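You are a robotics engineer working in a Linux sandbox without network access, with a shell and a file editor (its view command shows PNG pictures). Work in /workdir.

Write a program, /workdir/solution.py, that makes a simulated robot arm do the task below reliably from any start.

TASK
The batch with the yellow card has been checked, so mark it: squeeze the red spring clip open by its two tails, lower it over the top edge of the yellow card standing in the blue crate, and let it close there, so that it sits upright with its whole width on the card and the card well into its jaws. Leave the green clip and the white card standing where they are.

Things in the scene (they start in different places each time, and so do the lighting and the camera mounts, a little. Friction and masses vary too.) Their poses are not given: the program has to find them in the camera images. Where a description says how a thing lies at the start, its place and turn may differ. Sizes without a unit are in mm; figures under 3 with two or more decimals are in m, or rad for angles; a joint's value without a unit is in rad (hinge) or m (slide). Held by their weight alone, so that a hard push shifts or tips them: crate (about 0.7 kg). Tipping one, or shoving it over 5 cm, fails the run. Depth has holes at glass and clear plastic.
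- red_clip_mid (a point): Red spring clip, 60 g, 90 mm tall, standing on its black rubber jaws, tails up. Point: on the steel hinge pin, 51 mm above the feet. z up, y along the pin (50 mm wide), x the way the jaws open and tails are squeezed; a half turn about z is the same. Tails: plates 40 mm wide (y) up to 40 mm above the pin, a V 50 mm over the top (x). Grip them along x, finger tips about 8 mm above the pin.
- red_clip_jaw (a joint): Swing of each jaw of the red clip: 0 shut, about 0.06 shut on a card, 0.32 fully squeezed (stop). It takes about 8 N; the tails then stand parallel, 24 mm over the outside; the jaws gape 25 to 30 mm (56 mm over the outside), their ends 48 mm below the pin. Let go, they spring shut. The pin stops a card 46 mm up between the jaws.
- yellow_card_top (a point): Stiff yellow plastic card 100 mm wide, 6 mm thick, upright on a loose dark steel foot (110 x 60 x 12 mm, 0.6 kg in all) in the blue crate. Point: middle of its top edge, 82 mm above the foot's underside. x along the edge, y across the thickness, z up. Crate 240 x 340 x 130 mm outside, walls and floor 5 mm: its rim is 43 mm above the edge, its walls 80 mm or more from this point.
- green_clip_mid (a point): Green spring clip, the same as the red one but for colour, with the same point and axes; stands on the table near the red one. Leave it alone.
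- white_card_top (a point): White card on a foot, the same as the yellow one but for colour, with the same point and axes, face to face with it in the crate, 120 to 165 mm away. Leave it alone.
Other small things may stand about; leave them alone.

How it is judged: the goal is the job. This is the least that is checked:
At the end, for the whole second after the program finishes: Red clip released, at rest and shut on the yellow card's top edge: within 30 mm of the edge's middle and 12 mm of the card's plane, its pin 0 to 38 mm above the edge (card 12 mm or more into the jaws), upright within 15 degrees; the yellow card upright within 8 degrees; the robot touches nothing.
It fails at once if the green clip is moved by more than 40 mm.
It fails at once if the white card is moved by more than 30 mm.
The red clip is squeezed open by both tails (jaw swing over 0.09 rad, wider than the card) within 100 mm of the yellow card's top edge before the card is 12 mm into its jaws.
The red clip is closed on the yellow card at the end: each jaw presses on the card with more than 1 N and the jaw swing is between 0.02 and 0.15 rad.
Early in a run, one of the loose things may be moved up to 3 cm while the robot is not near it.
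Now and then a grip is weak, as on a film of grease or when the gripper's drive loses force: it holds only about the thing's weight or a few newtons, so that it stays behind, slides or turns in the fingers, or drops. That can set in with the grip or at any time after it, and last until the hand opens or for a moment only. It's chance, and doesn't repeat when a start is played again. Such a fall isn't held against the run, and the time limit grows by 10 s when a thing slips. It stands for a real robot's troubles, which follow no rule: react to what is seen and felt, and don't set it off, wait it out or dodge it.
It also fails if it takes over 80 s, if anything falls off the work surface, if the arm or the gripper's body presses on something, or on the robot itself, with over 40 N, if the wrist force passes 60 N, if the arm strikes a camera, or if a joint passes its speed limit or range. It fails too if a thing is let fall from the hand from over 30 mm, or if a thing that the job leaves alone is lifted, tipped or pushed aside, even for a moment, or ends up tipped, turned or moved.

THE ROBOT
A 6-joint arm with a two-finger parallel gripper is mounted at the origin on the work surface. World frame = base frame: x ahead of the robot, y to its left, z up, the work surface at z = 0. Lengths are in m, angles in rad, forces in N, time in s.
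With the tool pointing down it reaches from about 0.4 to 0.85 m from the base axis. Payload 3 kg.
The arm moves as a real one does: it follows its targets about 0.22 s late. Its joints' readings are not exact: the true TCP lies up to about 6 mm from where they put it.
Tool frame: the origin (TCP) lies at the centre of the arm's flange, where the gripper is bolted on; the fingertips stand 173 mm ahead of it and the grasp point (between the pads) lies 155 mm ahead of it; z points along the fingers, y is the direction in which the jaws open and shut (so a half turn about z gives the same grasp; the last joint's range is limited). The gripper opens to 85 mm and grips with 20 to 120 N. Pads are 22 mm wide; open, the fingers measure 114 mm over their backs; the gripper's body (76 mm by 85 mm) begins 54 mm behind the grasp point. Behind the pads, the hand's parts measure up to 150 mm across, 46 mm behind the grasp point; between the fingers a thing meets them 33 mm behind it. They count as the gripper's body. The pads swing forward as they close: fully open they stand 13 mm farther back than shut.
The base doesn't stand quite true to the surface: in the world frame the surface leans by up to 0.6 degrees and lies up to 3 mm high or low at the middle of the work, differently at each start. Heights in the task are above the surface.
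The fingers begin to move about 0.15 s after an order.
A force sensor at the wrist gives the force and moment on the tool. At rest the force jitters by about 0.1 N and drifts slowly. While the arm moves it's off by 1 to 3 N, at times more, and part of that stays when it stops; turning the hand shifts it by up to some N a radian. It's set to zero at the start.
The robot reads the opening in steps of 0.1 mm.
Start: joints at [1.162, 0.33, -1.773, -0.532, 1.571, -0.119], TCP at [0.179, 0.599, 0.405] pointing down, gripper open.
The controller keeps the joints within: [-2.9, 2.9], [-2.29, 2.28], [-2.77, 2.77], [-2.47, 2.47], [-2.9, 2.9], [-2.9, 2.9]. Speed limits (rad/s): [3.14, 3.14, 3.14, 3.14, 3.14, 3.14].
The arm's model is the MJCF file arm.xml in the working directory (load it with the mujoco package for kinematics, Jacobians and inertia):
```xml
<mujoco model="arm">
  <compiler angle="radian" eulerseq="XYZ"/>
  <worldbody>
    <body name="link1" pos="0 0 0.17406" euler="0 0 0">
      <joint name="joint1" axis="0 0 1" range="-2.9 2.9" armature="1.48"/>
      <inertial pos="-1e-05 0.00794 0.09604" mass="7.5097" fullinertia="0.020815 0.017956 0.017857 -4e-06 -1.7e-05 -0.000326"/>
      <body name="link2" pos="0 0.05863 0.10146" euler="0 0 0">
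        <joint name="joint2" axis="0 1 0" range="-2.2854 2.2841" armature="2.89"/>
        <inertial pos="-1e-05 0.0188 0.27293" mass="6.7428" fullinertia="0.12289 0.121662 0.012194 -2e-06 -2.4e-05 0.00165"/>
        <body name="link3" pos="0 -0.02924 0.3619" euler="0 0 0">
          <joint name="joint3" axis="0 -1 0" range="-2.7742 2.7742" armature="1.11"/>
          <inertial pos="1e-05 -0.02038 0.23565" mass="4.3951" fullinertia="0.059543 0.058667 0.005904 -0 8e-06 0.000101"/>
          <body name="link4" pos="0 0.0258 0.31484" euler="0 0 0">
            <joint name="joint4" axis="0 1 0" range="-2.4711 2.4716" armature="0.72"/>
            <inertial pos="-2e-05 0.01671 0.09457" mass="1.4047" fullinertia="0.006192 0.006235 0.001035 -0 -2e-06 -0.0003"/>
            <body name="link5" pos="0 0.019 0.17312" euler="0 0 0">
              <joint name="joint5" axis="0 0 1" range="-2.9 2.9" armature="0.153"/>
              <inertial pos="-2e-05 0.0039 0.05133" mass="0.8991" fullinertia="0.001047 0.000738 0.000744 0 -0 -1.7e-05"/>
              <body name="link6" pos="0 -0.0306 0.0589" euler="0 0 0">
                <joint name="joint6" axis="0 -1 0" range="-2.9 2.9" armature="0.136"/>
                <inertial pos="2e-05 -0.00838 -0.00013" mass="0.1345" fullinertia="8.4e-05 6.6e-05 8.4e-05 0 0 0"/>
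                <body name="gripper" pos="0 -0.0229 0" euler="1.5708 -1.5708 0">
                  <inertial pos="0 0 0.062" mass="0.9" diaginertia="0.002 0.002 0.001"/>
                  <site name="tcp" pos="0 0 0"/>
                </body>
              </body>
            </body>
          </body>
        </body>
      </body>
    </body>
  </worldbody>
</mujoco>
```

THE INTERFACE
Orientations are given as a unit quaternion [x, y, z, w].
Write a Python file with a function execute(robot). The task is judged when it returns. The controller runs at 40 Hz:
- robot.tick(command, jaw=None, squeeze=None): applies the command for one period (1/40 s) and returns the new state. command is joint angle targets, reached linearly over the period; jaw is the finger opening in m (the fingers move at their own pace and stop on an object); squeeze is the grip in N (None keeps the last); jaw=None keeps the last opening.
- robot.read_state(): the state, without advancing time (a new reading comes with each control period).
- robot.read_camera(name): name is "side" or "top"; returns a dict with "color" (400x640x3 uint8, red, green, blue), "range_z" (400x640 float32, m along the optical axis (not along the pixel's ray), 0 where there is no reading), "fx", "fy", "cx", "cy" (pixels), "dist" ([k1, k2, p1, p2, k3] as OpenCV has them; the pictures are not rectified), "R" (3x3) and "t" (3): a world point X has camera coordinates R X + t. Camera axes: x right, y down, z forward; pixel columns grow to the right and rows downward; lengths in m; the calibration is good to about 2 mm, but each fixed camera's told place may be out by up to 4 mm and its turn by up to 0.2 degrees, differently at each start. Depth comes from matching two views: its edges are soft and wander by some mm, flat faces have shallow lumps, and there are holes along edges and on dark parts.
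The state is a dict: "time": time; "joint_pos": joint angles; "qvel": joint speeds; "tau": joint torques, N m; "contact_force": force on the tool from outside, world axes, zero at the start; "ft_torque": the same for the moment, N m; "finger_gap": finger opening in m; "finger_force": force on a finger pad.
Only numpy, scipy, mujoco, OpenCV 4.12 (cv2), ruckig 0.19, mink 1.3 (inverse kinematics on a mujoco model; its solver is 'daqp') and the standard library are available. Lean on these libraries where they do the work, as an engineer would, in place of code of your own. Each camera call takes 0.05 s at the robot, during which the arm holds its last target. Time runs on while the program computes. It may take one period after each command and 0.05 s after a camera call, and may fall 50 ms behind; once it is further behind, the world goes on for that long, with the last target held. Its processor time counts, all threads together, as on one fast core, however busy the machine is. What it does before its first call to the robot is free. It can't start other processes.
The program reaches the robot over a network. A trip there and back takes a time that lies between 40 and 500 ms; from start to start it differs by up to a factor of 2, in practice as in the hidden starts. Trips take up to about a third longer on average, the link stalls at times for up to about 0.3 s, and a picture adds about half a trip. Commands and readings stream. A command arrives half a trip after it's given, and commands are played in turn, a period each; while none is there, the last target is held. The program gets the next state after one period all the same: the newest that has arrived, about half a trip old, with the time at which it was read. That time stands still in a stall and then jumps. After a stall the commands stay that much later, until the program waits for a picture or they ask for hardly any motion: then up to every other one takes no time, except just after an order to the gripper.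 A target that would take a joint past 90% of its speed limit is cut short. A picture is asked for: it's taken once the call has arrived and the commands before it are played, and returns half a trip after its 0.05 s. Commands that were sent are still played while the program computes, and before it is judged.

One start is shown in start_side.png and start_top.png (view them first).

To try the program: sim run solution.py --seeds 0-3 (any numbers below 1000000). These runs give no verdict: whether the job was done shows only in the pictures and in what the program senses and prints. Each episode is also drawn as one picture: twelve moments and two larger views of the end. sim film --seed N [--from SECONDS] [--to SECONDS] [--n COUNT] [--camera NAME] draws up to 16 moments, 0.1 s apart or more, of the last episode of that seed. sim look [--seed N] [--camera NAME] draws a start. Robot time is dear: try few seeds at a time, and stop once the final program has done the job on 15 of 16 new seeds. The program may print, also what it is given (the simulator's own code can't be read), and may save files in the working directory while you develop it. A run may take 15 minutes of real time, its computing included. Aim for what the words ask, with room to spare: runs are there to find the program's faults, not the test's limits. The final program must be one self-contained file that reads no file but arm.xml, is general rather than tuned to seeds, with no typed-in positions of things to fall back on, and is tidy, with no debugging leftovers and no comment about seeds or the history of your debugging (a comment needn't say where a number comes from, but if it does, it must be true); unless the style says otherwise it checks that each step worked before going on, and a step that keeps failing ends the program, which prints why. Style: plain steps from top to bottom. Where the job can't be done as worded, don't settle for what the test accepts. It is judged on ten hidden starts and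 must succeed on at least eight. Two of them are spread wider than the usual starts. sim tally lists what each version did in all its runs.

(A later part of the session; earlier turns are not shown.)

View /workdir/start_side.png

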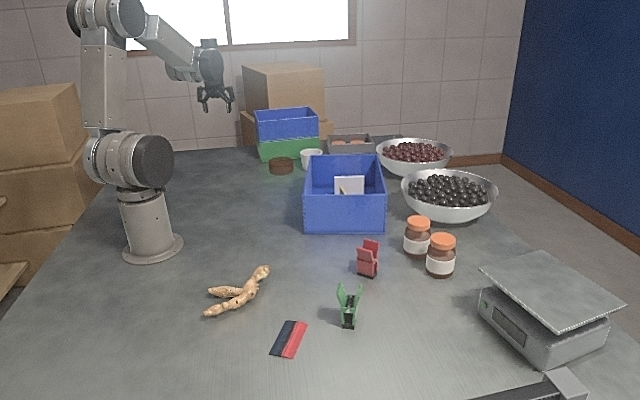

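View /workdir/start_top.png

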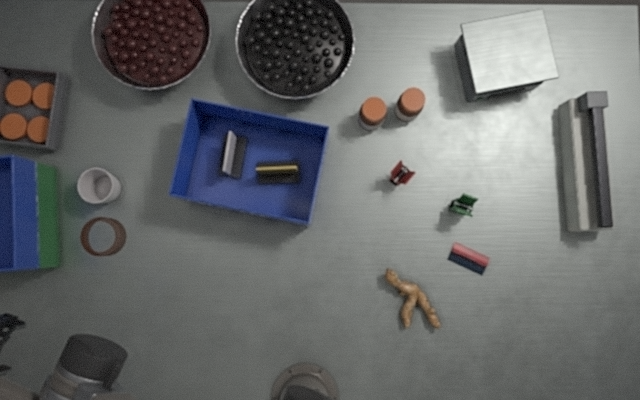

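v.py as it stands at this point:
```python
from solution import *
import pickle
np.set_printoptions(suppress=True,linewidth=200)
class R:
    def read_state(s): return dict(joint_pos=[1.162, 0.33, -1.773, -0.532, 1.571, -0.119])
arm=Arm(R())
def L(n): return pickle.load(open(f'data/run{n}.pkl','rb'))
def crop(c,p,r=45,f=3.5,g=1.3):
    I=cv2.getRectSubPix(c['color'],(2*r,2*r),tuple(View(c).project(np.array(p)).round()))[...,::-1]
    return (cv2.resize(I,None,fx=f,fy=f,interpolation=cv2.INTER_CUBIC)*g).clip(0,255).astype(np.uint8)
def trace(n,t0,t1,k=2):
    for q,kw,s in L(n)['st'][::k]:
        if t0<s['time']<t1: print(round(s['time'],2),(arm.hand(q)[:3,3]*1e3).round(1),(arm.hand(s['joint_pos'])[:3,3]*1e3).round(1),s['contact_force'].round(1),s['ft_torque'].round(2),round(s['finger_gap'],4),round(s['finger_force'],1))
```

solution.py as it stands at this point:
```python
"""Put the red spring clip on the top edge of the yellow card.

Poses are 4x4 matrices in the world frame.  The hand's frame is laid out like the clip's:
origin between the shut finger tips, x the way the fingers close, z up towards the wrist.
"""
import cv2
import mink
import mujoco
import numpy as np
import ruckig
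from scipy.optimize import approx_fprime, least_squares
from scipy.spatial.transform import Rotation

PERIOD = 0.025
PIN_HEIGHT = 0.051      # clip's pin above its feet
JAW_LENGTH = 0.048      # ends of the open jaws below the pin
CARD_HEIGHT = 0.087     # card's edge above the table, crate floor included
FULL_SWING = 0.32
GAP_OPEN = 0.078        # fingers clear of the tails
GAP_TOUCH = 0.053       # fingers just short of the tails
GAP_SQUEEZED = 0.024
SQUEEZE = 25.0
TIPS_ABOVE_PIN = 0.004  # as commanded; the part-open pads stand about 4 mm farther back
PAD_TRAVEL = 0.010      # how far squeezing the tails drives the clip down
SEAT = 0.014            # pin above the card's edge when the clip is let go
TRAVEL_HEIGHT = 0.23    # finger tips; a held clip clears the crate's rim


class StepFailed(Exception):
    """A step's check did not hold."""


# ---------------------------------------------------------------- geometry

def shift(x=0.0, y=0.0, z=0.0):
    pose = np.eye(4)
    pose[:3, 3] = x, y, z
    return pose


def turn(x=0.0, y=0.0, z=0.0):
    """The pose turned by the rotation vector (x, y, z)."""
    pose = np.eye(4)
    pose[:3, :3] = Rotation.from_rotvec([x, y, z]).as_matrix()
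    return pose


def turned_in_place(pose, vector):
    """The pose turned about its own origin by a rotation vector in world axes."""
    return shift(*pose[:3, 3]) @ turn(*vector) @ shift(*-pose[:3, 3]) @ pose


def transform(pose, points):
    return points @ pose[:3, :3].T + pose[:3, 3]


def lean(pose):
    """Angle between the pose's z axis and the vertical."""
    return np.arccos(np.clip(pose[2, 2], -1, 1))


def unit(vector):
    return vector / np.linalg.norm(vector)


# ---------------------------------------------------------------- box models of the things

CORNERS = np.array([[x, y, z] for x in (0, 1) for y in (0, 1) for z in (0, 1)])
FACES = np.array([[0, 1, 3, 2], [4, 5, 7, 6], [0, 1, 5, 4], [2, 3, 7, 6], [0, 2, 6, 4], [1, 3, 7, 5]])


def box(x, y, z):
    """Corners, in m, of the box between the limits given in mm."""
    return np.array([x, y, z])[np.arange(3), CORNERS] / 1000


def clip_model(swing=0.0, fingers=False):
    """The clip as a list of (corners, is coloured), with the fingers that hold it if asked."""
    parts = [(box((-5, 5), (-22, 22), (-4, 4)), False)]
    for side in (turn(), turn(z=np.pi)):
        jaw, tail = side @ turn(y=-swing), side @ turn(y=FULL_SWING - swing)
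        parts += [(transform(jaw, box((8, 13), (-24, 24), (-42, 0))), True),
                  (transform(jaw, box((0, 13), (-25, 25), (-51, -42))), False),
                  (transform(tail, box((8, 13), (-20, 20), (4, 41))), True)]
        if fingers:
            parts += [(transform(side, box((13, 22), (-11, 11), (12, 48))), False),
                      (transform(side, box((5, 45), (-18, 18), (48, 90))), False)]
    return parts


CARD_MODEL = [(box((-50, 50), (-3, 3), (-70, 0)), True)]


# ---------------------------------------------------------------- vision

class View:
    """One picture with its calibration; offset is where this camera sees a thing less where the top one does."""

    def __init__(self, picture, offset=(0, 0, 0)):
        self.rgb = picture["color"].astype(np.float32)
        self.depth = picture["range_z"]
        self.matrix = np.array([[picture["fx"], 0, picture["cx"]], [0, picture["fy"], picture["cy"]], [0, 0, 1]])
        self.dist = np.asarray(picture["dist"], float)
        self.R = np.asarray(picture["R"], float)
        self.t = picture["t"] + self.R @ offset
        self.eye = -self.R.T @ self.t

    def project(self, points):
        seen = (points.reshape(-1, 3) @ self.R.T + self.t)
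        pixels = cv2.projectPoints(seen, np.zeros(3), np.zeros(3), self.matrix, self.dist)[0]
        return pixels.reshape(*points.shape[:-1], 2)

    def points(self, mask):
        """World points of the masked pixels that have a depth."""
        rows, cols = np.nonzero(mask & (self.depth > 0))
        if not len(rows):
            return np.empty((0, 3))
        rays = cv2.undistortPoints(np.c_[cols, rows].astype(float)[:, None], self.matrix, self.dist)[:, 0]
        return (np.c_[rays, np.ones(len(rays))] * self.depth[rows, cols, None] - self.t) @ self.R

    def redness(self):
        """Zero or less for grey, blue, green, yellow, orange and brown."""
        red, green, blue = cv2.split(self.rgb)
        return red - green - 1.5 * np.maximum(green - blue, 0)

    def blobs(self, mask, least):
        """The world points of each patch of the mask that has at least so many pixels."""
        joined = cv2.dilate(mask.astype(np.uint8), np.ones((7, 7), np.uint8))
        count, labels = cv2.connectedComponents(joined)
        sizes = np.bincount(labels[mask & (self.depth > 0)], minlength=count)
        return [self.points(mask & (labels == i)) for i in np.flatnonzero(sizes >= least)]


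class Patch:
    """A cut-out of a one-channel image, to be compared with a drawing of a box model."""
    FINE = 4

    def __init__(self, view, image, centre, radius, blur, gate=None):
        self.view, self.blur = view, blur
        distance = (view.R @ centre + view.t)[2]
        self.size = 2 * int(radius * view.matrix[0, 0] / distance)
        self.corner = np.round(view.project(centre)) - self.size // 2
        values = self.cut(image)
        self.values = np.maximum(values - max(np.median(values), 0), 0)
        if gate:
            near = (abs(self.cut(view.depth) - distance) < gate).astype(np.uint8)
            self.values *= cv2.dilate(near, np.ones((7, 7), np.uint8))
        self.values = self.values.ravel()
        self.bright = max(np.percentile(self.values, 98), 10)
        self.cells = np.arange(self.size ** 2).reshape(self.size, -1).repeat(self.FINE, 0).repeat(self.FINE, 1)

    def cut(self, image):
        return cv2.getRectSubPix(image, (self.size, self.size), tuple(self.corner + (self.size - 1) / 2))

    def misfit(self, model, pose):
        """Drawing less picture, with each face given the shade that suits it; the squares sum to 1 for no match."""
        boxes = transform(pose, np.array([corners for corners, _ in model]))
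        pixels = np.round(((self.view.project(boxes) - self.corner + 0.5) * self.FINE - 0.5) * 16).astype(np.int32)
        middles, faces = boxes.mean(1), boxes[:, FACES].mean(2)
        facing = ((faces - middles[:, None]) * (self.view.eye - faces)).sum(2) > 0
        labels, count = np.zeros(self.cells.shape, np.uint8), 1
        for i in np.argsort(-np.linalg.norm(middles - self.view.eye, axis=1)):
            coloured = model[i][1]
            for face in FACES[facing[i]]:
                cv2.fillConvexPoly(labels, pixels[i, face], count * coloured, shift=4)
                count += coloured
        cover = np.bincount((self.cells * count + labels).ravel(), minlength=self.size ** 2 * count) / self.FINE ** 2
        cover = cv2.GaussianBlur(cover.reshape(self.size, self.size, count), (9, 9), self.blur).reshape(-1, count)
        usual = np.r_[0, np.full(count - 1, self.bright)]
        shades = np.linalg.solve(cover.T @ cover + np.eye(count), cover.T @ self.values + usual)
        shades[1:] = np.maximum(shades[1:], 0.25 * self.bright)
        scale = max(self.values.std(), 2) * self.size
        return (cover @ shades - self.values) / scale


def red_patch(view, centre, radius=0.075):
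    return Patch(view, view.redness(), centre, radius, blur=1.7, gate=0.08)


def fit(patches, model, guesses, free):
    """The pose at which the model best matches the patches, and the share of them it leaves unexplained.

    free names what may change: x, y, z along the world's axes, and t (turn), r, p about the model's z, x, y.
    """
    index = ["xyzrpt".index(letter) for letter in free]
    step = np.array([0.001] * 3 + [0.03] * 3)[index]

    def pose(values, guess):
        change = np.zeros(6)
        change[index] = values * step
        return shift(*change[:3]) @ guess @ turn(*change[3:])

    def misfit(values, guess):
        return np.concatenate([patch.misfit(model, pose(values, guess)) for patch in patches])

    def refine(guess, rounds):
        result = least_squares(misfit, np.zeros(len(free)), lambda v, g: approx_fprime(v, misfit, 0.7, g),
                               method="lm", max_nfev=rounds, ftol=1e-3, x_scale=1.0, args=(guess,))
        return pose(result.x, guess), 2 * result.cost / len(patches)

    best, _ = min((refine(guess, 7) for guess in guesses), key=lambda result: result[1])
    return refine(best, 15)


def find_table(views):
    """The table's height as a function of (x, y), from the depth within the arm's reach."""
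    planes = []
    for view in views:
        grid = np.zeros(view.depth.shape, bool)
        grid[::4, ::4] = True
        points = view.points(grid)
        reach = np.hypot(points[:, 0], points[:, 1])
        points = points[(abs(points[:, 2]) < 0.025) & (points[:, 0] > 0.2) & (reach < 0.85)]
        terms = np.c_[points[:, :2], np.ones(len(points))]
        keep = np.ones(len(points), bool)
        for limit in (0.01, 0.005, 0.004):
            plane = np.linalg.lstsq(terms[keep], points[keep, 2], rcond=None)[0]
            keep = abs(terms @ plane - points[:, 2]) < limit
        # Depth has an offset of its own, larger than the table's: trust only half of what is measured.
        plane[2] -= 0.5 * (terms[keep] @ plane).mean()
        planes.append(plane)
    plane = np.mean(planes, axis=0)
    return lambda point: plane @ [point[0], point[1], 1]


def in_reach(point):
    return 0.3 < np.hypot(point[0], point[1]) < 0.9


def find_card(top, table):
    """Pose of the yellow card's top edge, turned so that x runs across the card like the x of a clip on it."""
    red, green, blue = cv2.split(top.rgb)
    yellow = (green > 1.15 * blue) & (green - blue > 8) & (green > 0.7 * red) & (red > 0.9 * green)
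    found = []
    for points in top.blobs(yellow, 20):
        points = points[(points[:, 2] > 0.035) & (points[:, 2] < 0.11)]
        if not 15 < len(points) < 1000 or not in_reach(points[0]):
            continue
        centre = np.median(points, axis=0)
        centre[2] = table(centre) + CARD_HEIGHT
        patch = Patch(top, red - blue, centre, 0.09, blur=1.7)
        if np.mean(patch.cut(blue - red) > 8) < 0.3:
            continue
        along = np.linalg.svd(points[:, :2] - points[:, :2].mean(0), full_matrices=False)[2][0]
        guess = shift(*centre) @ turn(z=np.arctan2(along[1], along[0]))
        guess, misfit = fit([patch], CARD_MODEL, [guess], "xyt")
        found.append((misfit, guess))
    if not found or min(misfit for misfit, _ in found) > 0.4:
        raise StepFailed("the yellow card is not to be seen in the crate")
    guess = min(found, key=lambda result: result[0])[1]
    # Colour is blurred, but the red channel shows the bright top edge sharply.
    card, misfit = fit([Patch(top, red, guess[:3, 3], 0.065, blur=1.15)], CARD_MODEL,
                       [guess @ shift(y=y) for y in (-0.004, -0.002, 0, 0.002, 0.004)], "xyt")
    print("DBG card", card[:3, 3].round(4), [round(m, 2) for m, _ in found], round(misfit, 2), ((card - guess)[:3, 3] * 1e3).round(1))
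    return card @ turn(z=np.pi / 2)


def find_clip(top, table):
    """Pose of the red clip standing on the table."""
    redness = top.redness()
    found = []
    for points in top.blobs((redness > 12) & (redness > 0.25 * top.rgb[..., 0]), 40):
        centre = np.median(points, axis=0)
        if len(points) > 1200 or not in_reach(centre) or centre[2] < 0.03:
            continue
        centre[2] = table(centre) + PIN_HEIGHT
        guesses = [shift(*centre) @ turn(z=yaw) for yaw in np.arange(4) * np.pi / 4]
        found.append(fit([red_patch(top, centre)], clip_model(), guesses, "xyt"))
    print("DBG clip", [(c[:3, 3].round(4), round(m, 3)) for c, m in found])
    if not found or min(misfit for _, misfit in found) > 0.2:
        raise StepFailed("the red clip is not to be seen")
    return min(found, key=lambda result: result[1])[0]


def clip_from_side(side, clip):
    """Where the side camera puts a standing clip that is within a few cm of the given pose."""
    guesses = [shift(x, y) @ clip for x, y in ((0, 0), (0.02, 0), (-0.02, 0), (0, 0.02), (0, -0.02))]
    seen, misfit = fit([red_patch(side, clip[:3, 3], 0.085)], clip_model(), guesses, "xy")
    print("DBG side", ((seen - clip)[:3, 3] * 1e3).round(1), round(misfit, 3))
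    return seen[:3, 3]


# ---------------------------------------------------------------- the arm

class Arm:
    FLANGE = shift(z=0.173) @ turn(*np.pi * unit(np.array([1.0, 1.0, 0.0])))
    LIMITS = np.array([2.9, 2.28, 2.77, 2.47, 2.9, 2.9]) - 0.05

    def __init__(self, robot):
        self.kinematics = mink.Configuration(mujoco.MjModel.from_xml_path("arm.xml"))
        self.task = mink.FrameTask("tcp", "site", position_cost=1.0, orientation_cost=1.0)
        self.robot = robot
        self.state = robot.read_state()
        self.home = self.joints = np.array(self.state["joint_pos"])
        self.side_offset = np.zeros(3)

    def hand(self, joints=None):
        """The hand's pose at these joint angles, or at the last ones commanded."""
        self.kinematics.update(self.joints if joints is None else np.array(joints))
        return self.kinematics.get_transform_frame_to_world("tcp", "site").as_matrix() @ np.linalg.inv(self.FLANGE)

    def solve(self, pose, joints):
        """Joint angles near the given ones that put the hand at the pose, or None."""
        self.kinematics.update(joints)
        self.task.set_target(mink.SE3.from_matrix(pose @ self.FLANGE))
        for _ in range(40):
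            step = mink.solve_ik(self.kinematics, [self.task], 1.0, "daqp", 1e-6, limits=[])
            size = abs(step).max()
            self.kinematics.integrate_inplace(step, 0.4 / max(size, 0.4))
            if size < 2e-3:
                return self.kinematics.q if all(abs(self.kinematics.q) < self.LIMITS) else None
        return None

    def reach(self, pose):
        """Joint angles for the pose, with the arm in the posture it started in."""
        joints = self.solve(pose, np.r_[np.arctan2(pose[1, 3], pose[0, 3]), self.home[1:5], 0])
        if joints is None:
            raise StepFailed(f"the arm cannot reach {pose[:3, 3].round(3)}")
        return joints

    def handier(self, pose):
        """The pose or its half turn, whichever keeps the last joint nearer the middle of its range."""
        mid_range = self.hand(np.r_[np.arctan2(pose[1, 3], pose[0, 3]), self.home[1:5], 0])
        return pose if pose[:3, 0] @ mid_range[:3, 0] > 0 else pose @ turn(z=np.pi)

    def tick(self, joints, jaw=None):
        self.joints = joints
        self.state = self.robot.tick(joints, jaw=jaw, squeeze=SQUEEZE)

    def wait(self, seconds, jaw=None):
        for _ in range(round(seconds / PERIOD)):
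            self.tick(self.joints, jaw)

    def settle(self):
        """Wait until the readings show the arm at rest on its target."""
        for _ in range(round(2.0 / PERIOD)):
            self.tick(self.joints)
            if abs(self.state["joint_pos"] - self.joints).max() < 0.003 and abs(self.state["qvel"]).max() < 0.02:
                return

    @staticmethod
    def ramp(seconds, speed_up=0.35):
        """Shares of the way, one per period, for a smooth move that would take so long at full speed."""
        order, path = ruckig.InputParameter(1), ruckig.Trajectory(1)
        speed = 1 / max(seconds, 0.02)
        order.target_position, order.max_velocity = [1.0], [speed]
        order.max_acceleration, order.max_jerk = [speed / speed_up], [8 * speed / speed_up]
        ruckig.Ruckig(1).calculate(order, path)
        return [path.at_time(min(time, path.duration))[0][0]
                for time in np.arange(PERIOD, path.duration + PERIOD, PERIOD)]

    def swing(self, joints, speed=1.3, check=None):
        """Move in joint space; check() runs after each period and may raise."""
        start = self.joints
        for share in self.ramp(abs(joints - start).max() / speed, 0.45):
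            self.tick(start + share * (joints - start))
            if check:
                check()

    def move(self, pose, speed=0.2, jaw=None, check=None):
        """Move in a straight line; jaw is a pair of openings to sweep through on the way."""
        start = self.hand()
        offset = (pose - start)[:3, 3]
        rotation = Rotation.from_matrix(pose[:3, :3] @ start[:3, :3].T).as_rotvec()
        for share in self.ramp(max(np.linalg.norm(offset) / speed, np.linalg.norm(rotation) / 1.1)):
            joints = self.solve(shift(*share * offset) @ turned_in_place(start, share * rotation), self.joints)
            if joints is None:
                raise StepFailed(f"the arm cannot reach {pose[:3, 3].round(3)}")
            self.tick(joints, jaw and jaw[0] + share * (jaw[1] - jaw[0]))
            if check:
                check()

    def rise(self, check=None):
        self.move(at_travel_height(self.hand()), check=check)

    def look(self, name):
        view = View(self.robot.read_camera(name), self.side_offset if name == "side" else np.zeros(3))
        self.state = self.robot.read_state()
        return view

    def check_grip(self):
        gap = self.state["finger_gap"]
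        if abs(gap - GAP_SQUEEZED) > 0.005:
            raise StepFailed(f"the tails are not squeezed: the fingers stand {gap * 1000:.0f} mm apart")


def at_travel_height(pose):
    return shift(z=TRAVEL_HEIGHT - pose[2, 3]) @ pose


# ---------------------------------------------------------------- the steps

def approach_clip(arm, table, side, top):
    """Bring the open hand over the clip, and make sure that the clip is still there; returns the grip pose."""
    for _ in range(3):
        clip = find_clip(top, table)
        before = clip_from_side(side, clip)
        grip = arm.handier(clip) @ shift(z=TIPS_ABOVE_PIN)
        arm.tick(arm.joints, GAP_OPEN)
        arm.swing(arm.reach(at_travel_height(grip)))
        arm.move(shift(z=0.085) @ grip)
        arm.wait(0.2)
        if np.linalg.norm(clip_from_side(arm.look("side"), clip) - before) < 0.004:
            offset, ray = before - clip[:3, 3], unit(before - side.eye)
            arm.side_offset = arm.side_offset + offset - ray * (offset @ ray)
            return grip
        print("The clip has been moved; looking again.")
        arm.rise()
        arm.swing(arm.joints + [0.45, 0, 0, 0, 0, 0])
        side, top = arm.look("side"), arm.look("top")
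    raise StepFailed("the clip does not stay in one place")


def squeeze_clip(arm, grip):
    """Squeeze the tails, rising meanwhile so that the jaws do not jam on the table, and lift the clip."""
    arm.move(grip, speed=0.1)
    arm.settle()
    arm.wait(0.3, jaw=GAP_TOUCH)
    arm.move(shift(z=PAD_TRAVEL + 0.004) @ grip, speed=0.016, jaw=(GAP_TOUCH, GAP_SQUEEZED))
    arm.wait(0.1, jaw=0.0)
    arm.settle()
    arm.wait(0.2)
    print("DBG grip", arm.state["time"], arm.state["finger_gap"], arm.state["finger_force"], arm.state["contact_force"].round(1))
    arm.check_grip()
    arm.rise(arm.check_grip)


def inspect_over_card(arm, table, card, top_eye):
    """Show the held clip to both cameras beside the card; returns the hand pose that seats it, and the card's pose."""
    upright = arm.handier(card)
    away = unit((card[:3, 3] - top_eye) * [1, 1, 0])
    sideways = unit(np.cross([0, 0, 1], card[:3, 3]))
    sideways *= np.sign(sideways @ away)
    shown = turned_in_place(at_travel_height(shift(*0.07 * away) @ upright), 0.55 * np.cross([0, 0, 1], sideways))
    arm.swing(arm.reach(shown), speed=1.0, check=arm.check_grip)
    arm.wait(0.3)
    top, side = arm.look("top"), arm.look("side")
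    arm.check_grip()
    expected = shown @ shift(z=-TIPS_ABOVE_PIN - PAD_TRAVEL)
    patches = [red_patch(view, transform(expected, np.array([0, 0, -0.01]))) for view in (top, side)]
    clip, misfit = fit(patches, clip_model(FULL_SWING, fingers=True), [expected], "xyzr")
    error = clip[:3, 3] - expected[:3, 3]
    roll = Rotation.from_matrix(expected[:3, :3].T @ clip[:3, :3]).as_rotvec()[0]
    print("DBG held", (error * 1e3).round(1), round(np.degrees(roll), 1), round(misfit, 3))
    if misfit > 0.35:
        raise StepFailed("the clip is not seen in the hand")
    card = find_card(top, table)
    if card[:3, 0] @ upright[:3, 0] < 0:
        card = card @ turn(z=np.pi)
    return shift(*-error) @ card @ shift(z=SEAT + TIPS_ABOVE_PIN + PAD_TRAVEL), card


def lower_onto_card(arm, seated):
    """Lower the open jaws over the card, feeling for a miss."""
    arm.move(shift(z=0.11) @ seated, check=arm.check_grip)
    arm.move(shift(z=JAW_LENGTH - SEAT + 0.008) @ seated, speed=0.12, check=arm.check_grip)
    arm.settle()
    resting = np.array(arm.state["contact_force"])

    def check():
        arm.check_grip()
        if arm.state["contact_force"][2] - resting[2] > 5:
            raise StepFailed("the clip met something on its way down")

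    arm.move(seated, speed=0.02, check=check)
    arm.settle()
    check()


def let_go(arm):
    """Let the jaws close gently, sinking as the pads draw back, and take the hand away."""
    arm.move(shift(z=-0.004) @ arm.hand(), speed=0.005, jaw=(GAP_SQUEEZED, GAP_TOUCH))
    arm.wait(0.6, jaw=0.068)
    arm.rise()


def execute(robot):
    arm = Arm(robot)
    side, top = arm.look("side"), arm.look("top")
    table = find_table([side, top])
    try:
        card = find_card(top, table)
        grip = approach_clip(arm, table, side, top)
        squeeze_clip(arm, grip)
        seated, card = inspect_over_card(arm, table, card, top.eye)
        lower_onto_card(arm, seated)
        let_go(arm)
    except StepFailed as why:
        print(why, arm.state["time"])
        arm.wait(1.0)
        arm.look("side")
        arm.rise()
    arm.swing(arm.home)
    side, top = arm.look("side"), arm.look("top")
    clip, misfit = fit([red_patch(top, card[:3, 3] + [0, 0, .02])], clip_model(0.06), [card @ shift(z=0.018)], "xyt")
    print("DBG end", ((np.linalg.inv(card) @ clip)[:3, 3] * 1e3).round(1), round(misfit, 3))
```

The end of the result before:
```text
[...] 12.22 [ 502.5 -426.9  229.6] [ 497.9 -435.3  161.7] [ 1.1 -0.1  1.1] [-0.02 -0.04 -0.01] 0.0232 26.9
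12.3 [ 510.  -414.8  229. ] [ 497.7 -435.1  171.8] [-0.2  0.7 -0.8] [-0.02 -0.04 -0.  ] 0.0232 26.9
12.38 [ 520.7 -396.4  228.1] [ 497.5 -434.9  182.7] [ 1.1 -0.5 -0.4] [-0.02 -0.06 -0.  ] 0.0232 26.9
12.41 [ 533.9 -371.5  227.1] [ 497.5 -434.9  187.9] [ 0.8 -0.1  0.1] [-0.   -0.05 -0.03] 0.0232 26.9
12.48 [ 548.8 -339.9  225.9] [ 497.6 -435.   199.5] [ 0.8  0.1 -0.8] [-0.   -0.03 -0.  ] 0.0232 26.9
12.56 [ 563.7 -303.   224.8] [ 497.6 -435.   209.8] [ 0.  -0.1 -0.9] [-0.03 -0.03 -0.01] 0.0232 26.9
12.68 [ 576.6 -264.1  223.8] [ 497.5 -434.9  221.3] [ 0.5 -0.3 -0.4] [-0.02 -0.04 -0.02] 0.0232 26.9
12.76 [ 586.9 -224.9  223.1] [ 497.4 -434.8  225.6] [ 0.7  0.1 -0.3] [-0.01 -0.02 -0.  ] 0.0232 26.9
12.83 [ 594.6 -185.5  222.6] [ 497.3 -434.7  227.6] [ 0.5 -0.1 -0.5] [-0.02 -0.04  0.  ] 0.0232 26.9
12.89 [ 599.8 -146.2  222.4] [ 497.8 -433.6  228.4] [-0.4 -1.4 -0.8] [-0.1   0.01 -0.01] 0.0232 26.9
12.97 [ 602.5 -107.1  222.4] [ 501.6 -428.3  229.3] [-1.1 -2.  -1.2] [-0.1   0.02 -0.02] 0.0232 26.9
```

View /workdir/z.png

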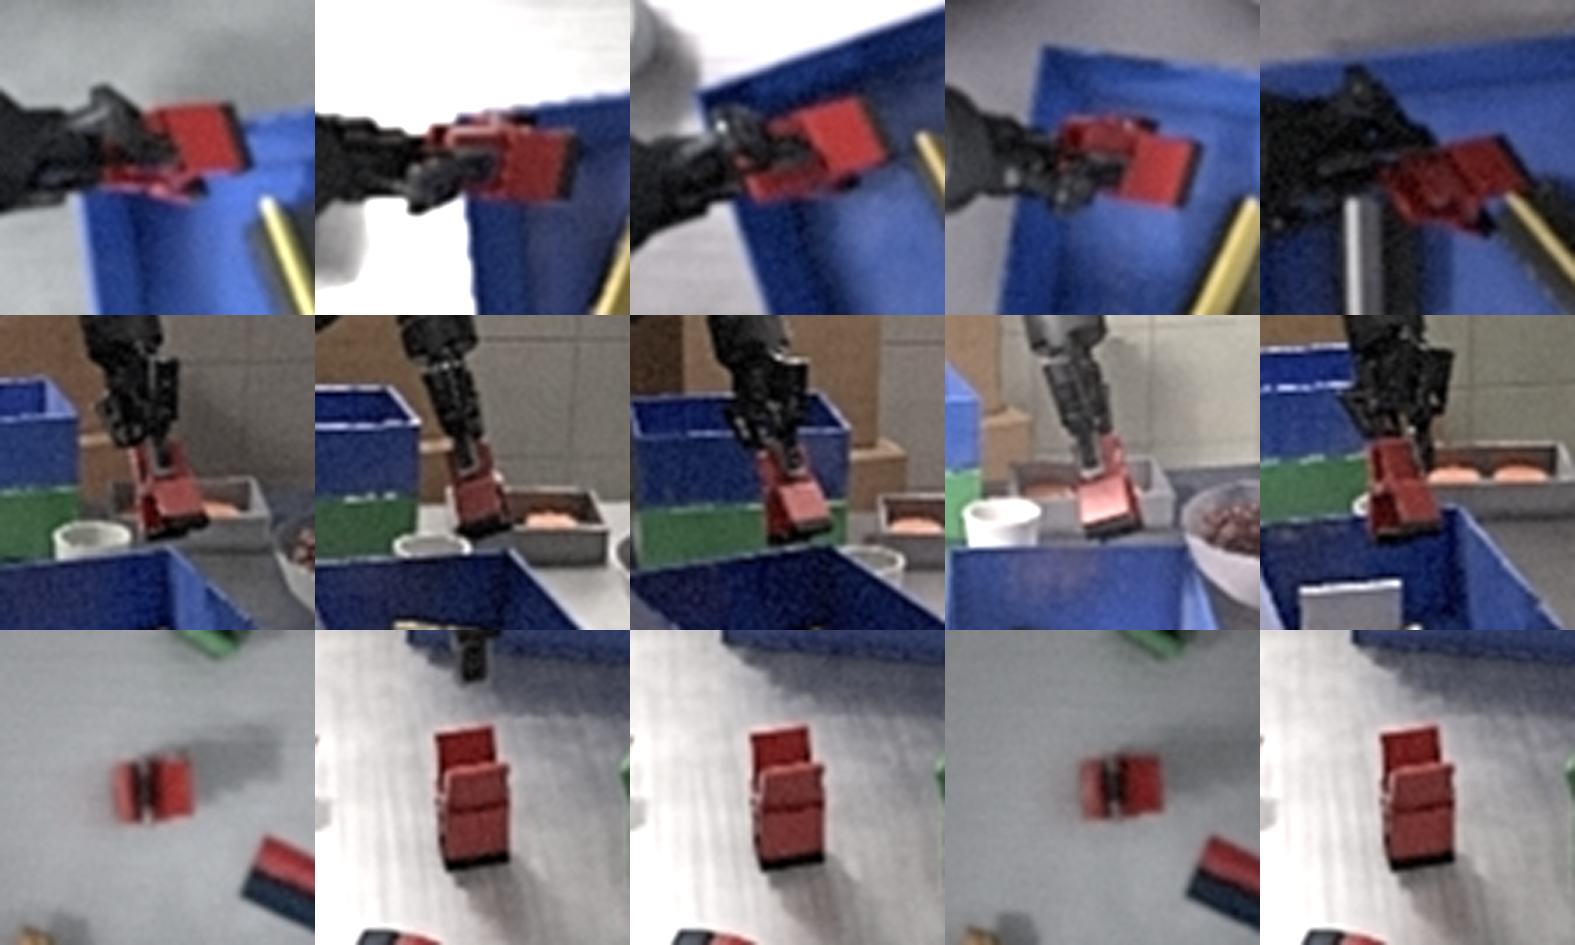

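```bash
cd /workdir; python - <<'E'
s=open('solution.py').read()
s=s.replace("Patch(top, red - blue, centre","Patch(top, np.minimum(red, green) - blue, centre")
s=s.replace("blur, gate=None):","blur):").replace("""        self.values = np.maximum(values - max(np.median(values), 0), 0)
        if gate:
            near = (abs(self.cut(view.depth) - distance) < gate).astype(np.uint8)
            self.values *= cv2.dilate(near, np.ones((7, 7), np.uint8))
        self.values = self.values.ravel()
        self.bright = max(np.percentile(self.values, 98), 10)
""","""        self.values = np.maximum(values - max(np.median(values), 0), 0).ravel()
        self.bright = max(np.percentile(self.values, 98), 10)
""")
s=s.replace("""    return Patch(view, view.redness(), centre, radius, blur=1.7, gate=0.08)
""",'''    """Redness around a point, leaving out red things that are far behind it or flat on the table."""
    patch = Patch(view, view.redness, centre, radius, blur=1.7)
    red = view.redness > 0.3 * patch.bright
    points = view.points(red)
    near = np.zeros(red.shape, np.uint8)
    near[red & (view.depth > 0)] = (np.linalg.norm(points - centre, axis=1) < 0.09) & (points[:, 2] > 0.02)
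    patch.values *= patch.cut(cv2.dilate(near, np.ones((11, 11), np.uint8))).ravel()
    return patch
''')
a=s.index("    def redness(self)");b=s.index("    def blobs")
s=s[:a]+s[b:]
s=s.replace("""        self.eye = -self.R.T @ self.t
""","""        self.eye = -self.R.T @ self.t
        red, green, blue = cv2.split(self.rgb)
        self.redness = red - green - 1.5 * np.maximum(green - blue, 0)  # about zero for orange and brown
""").replace("""    redness = top.redness()
""","").replace("(redness > 12) & (redness > 0.25","(top.redness > 12) & (top.redness > 0.25")
s=s.replace("""        scale = max(self.values.std(), 2) * self.size
        return (cover @ shades - self.values) / scale""","""        scale = max(self.values.std(), 0.5) * self.size
        return (cover @ shades - self.values) / scale""")
open('solution.py','w').write(s)
E
cat >> v.py <<'E'
def over(c,model,T,off=(0,0,0),r=32,f=6,g=1.4):
    V=View(c,off);p=V.project(T[:3,3]).round();I=crop(c,T[:3,3]+off,r,f,g).copy()
    for b,col in model:
        if col:
            px=((V.project(transform(T,b))-p+r)*f-.5).round().astype(np.int32)
            for F in FACES[:2]: cv2.polylines(I,[px[F]],True,(0,255,255),1)
    return I
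E
cat > t5.py <<'E'
from v import *
rows=[[],[],[]]
for n in range(1,6):
    P=L(n)['pics']; side,top=View(P[0][1]),View(P[1][1]);tb=find_table([side,top]);c=find_clip(top,tb);b=clip_from_side(side,c);o=b-c[:3,3];ray=unit(b-side.eye);o-=ray*(o@ray)
    H=arm.hand(P[-5][3]);ex=H@shift(z=-.014);top,side=View(P[-5][1]),View(P[-4][1],o)
    pa=[red_patch(v,transform(ex,np.array([0,0,-.01]))) for v in(top,side)];M=clip_model(FULL_SWING,True)
    for fr in('xyz','xyzrpt','xyzr'):
        T,m=fit(pa,M,[ex],fr);D=np.linalg.inv(ex)@T;print(n,fr,(D[:3,3]*1e3).round(1),np.degrees(Rotation.from_matrix(D[:3,:3]).as_rotvec()).round(1),round(m,3))
    rows[0].append(over(P[-5][1],M,T,r=26));rows[1].append(over(P[-4][1],M,T,o,r=26));rows[2].append(crop(P[-3][1],ex[:3,3],26,6))
    find_card(top,tb)
cv2.imwrite('z.png',np.vstack([np.hstack(r) for r in rows]))
find_clip(View(L(0)['pics'][4][1]),tb)
E
python t5.py
```

View /workdir/z.png

```text
DBG clip [(array([ 0.531 , -0.3111,  0.0492]), np.float64(0.022))]
DBG side [ 1.9 -3.6  0. ] 0.017
1 xyz [-4.8  5.5  6.8] [ 0.  0. -0.] 0.072
1 xyzrpt [-6.4  6.   5. ] [ 3.1 -2.9 -4.8] 0.066
1 xyzr [-5.2  4.7  6.3] [2.2 0.  0. ] 0.069
DBG card [0.5662 0.1794 0.0855] [np.float64(0.04)] 0.04 [5.3 1.5 0. ]
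DBG clip [(array([ 0.4666, -0.1258,  0.0514]), np.float64(0.013))]
DBG side [2.5 3.7 0. ] 0.013
2 xyz [-2.  -0.3 -0.1] [ 0. -0. -0.] 0.038
2 xyzrpt [-3.  -0.2 -1.5] [ 4.8 -3.5 -2.4] 0.027
2 xyzr [-2.  -0.8 -0.2] [ 3.9 -0.   0. ] 0.029
DBG card [0.5568 0.2377 0.0904] [np.float64(0.04)] 0.19 [2.2 0.7 0. ]
DBG clip [(array([ 0.5031, -0.4632,  0.0502]), np.float64(0.015))]
DBG side [3.1 2.1 0. ] 0.036
3 xyz [-5.   0.9 -2.9] [0. 0. 0.] 0.052
3 xyzrpt [-5.4  1.  -3.8] [-3.5 -2.2  2.6] 0.047
3 xyzr [-5.8  1.8 -3.6] [-2.9  0.   0. ] 0.049
DBG card [0.4638 0.2186 0.0852] [np.float64(0.03)] 0.22 [1.1 1.2 0. ]
DBG clip [(array([ 0.4846, -0.1851,  0.0523]), np.float64(0.016))]
DBG side [0.9 0.9 0. ] 0.009
4 xyz [ 0.5 -1.6  1.1] [-0. -0.  0.] 0.063
4 xyzrpt [-0.1 -1.4  0.3] [ 6.9 -0.7 -2.8] 0.045
4 xyzr [ 0.2 -1.9  0.6] [ 6. -0.  0.] 0.046
DBG card [0.585  0.135  0.0872] [np.float64(0.03)] 0.24 [ 1.4 -0.8  0. ]
DBG clip [(array([ 0.4979, -0.4345,  0.0489]), np.float64(0.016))]
DBG side [-0.4  2.4  0. ] 0.021
5 xyz [ -6.9 -10.5   1.8] [ 0. -0.  0.] 0.17
5 xyzrpt [ -7.  -13.4  -0.3] [-12.5   2.4  10.1] 0.12
5 xyzr [ -8.  -11.8  -1. ] [-15.4  -0.    0. ] 0.122
DBG card [0.5087 0.1138 0.0898] [np.float64(0.05)] 0.18 [2.3 6.7 0. ]
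DBG clip [(array([ 0.4297, -0.3084,  0.05  ]), np.float64(0.015))]
```

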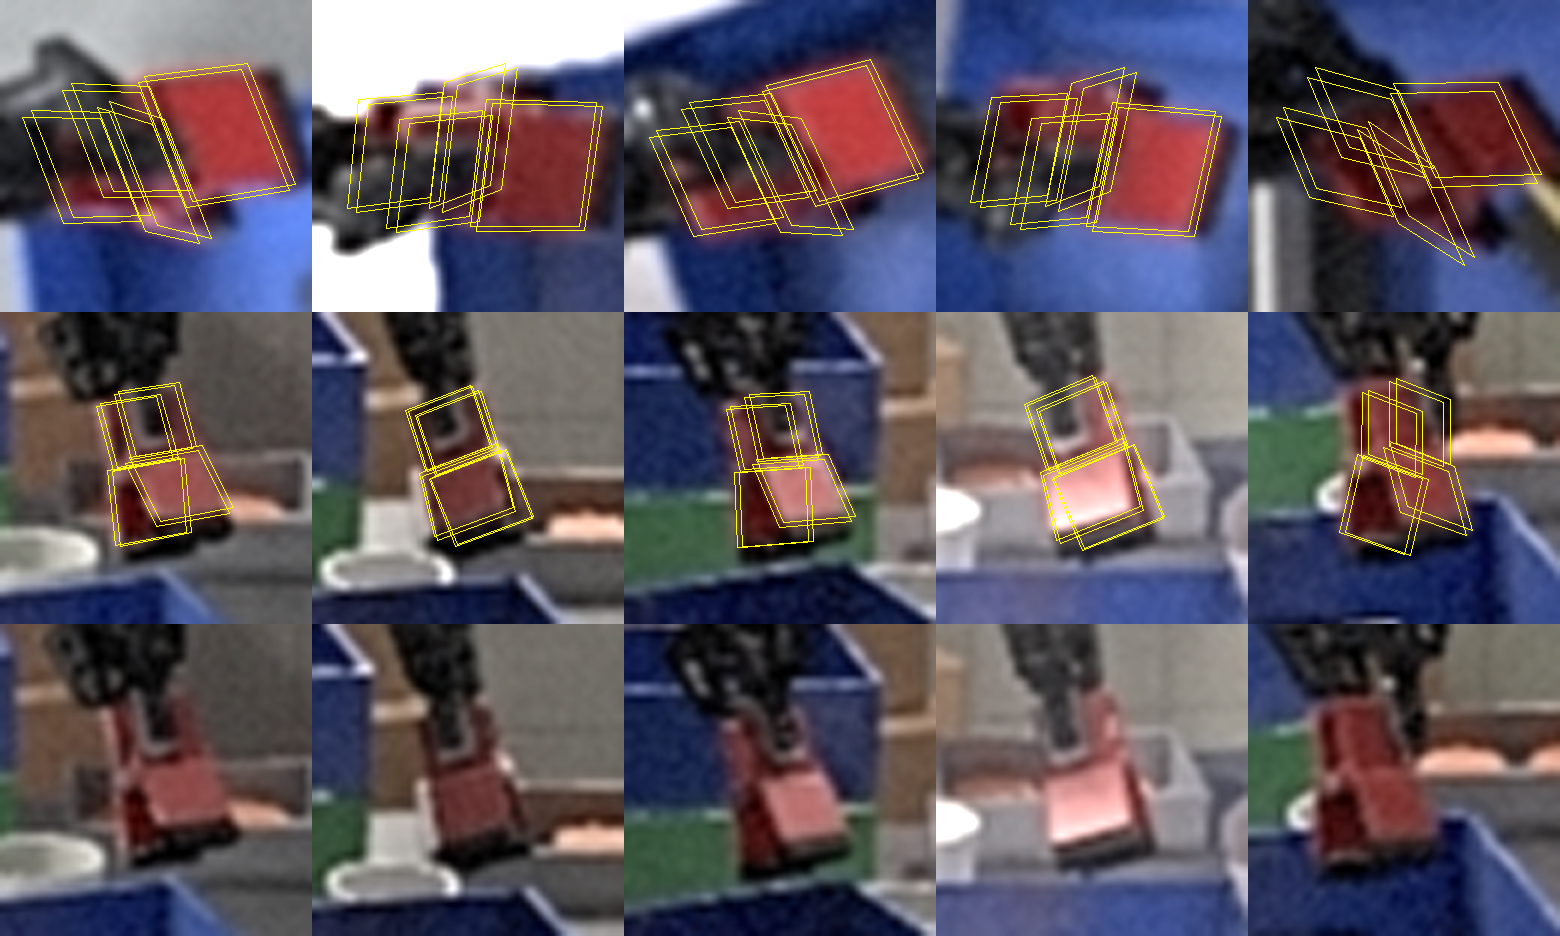

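```bash
cd /workdir; sim film --seed 5 --from 5.5 --to 11.5 --n 6 --camera side; python - <<'E'
from v import *
P=L(5)['pics'];H=arm.hand(P[2][3])[:3,3]
t=[crop(P[2][1],H-[0,0,.04],50,5),crop(P[-2][1],arm.hand(P[-2][3])[:3,3],25,10),crop(P[-3][1],arm.hand(P[-3][3])[:3,3],25,10)]
V=View(P[2][1]);p=V.project(H-[0,0,.04]).round()
for s in(-1,1):
    q=(V.project(transform(arm.hand(P[2][3]),np.array([s*.043,0,.011])))-p+50)*5;cv2.circle(t[0],tuple(q.astype(int)),3,(0,255,255),-1)
cv2.imwrite('z.png',np.hstack(t))
E
```

View /workdir/z.png

```text
picture: /workdir/pics/part_0_5.png
```

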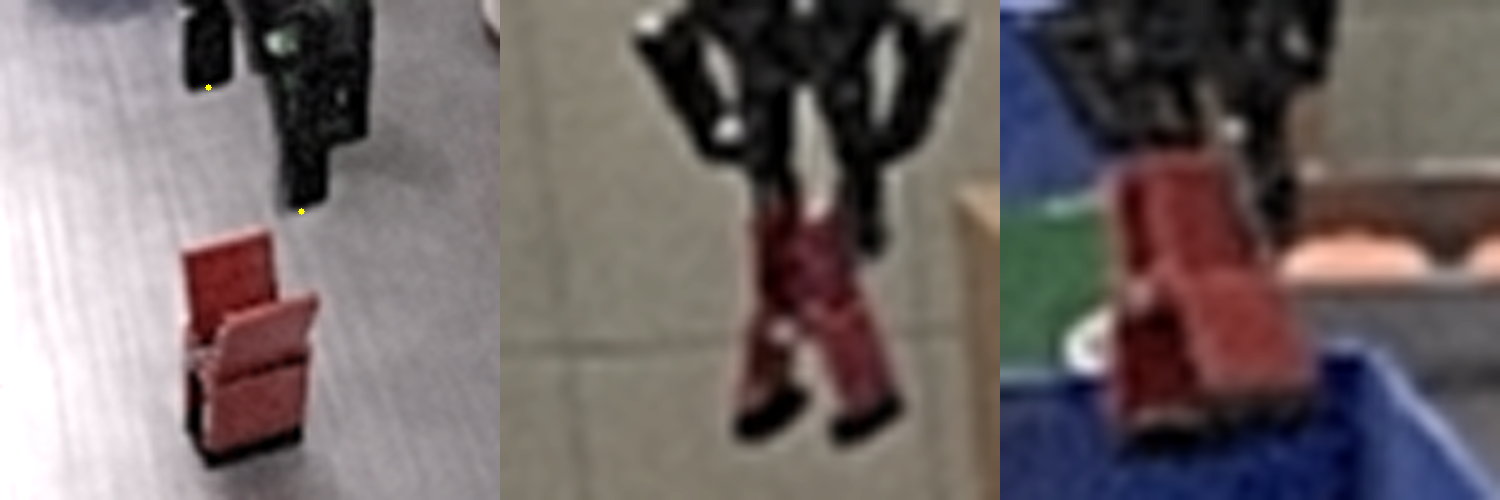

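View /workdir/pics/part_0_5.png

```bash
cd /workdir; python - <<'E'
from v import *
trace(5,7.5,9,6);print();trace(4,15.5,18,3)
E
```

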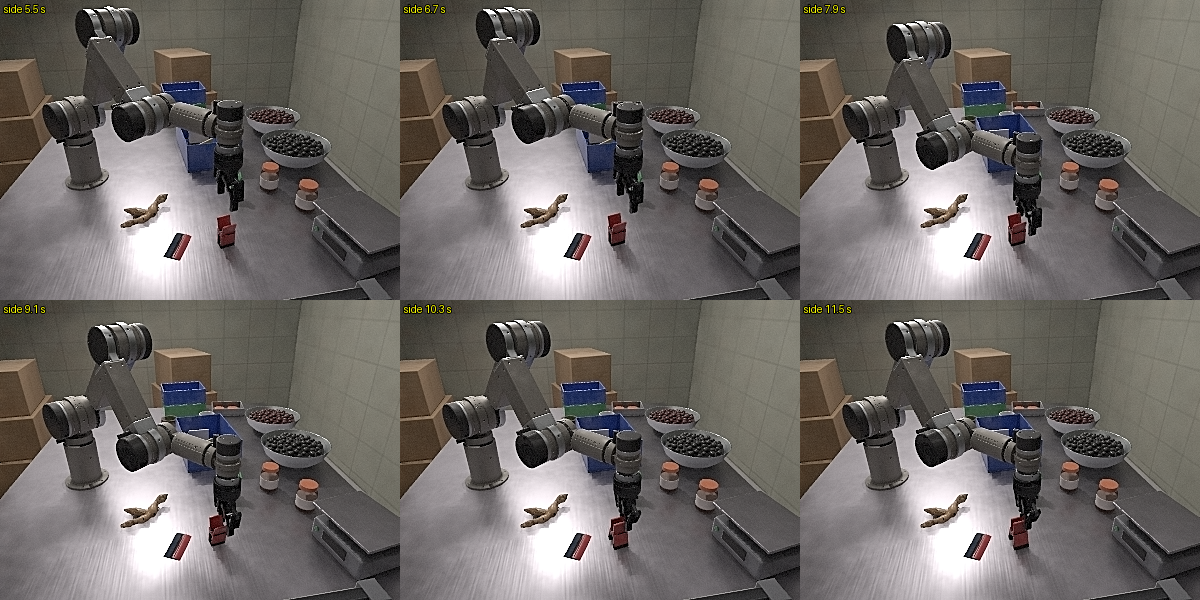

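```text
7.52 [ 497.7 -434.4   52.9] [ 497.8 -434.5   92.4] [0.3 0.2 0.2] [ 0.01 -0.02 -0.02] 0.078 0.0
7.64 [ 497.7 -434.4   52.9] [ 497.8 -434.5   80.3] [ 0.5 -0.3 -0.2] [-0.01 -0.02 -0.01] 0.078 0.0
7.85 [ 497.7 -434.4   52.9] [ 497.7 -434.4   62.9] [ 0.4 -0.7 -0.6] [-0.02 -0.04 -0.  ] 0.078 0.0
7.98 [ 497.7 -434.4   52.9] [ 497.7 -434.4   56.6] [ 0.4  0.  -0.3] [-0.02 -0.02 -0.01] 0.078 0.0
8.15 [ 497.7 -434.4   52.9] [ 497.7 -434.4   53.8] [ 0.3 -0.2  0. ] [-0.01 -0.02 -0.  ] 0.078 0.0
8.32 [ 497.7 -434.4   52.9] [ 497.7 -434.4   53.2] [0.3 0.  0.2] [-0.01 -0.01  0.  ] 0.078 0.0
8.47 [ 497.7 -434.4   52.9] [ 497.7 -434.4   53. ] [0.4 0.1 0.1] [-0.   -0.03 -0.02] 0.078 0.0
8.59 [ 497.7 -434.4   53.1] [ 497.7 -434.4   53. ] [0.3 0.  0.2] [-0.02 -0.01  0.  ] 0.078 0.0
8.76 [ 497.7 -434.4   54. ] [ 497.7 -434.4   53. ] [ 0.4 -0.1  0.1] [-0.01 -0.02  0.01] 0.078 0.0
8.93 [ 497.7 -434.4   55.9] [ 497.7 -434.4   53. ] [0.5 0.1 0.1] [ 0.01 -0.02  0.  ] 0.0756 0.1

15.6 [ 502.5 -194.    57.2] [ 502.5 -194.    56.2] [-0.   0.3  0.2] [-0.01  0.01  0.01] 0.078 0.0
15.68 [ 502.5 -194.    58.1] [ 502.5 -194.    56.2] [0.  0.3 0.3] [-0.    0.02  0.01] 0.078 0.0
15.72 [ 502.5 -194.    59.2] [ 502.5 -194.    56.2] [0.1 0.2 0.1] [ 0.   -0.01 -0.01] 0.0774 0.0
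15.79 [ 502.5 -194.    60.4] [ 502.5 -194.    56.2] [-0.   0.3  0.3] [ 0.01 -0.01 -0.02] 0.0677 0.0
15.88 [ 502.5 -194.    61.6] [ 502.5 -194.    56.2] [-0.  0.  0.] [-0.01  0.    0.01] 0.0545 0.0
15.96 [ 502.5 -194.    62.8] [ 502.5 -194.    56.2] [0.1 0.2 0.3] [-0.03 -0.02 -0.  ] 0.053 0.1
15.98 [ 502.5 -194.    64. ] [ 502.5 -194.    56.2] [0.1 0.1 0.3] [-0.02  0.02  0.  ] 0.053 0.1
16.09 [ 502.5 -194.    65.2] [ 502.5 -194.    56.2] [0.1 0.1 0.2] [-0.04  0.01  0.01] 0.053 0.1
16.2 [ 502.5 -194.    66.4] [ 502.5 -194.    56.2] [-0.   0.1  0.2] [-0.01  0.02  0.  ] 0.0524 0.0
16.27 [ 502.5 -194.    67.5] [ 502.5 -194.    56.2] [0.  0.2 0.1] [-0.01  0.01  0.01] 0.0514 0.0
16.35 [ 502.5 -194.    68.6] [ 502.5 -194.    56.2] [0.  0.2 0.2] [0.02 0.01 0.01] 0.0499 0.1
16.43 [ 502.5 -194.    69.3] [ 502.6 -194.1   56.5] [-1.  -2.3  8.5] [-0.54  0.21  0.  ] 0.048 8.3
16.51 [ 502.5 -194.    69.9] [ 502.5 -194.    57.3] [ 0.1 -1.4  3. ] [-0.41  0.03 -0.02] 0.0462 6.6
16.58 [ 502.5 -194.    70.1] [ 502.2 -193.8   58.2] [ 0.7 -0.1 -0.8] [ 0.04 -0.02  0.01] 0.0437 5.3
16.63 [ 502.5 -194.    70.2] [ 502.1 -193.8   59. ] [ 0.6  0.  -0.7] [-0.01 -0.01 -0.  ] 0.0421 5.4
16.69 [ 502.5 -194.    70.2] [ 502.1 -193.8   60.2] [ 0.4  0.2 -0.6] [-0.01 -0.    0.  ] 0.04 5.9
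16.77 [ 502.5 -194.    70.2] [ 502.1 -193.8   61.7] [ 0.5  0.5 -0.7] [ 0.    0.01 -0.01] 0.0375 6.1
16.85 [ 502.5 -194.    70.2] [ 502.  -193.7   63.3] [-0.1  0.5 -0.5] [-0.01  0.02 -0.01] 0.0348 6.1
16.93 [ 502.5 -194.    70.2] [ 502.  -193.7   64.6] [ 0.1  0.4 -0.6] [-0.  0.  0.] 0.0323 6.3
16.97 [ 502.5 -194.    70.2] [ 501.9 -193.7   65.3] [-0.1  0.4 -0.5] [ 0.02  0.   -0.01] 0.031 6.7
17.04 [ 502.5 -194.    70.2] [ 501.8 -193.6   66.4] [ 0.2  0.7 -0.3] [ 0.02  0.02 -0.01] 0.0286 7.1
17.13 [ 502.5 -194.    70.2] [ 501.7 -193.6   67.6] [-0.2  0.3 -0.5] [ 0.02 -0.   -0.  ] 0.0266 10.9
17.21 [ 502.5 -194.    70.2] [ 501.6 -193.5   68.3] [-0.1  0.3 -0.4] [-0.03  0.02 -0.  ] 0.0252 10.2
17.27 [ 502.5 -194.    70.2] [ 501.6 -193.5   68.7] [-0.   0.4 -0.5] [ 0.07  0.01 -0.01] 0.0245 9.9
17.28 [ 502.5 -194.    70.2] [ 501.6 -193.5   68.8] [-0.1  0.4 -0.4] [-0.02  0.01 -0.  ] 0.0245 10.1
17.36 [ 502.5 -194.    70.2] [ 501.5 -193.4   69.1] [-0.   0.5 -0.5] [ 0.01 -0.01 -0.01] 0.0243 10.6
17.43 [ 502.5 -194.    70.2] [ 501.5 -193.4   69.2] [-0.1  0.6 -0.8] [0.04 0.01 0.01] 0.0232 28.2
17.63 [ 502.5 -194.    70.2] [ 501.5 -193.4   69.4] [ 0.1  0.4 -0.6] [ 0.01  0.01 -0.02] 0.0232 28.2
17.71 [ 502.5 -194.    70.5] [ 501.5 -193.4   69.4] [ 0.1  0.5 -0.7] [ 0.    0.   -0.01] 0.0232 28.2
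17.78 [ 502.5 -194.    72.7] [ 501.5 -193.4   69.4] [ 0.1  0.4 -0.7] [ 0.   -0.   -0.03] 0.0232 28.2
17.86 [ 502.5 -194.    78.1] [ 501.7 -193.6   69.6] [ 0.   0.3 -0.4] [-0.01  0.01 -0.01] 0.0232 28.2
17.93 [ 502.5 -194.    86.7] [ 502.1 -193.8   69.9] [ 0.1  0.6 -0.5] [0.   0.01 0.01] 0.0232 28.2
```

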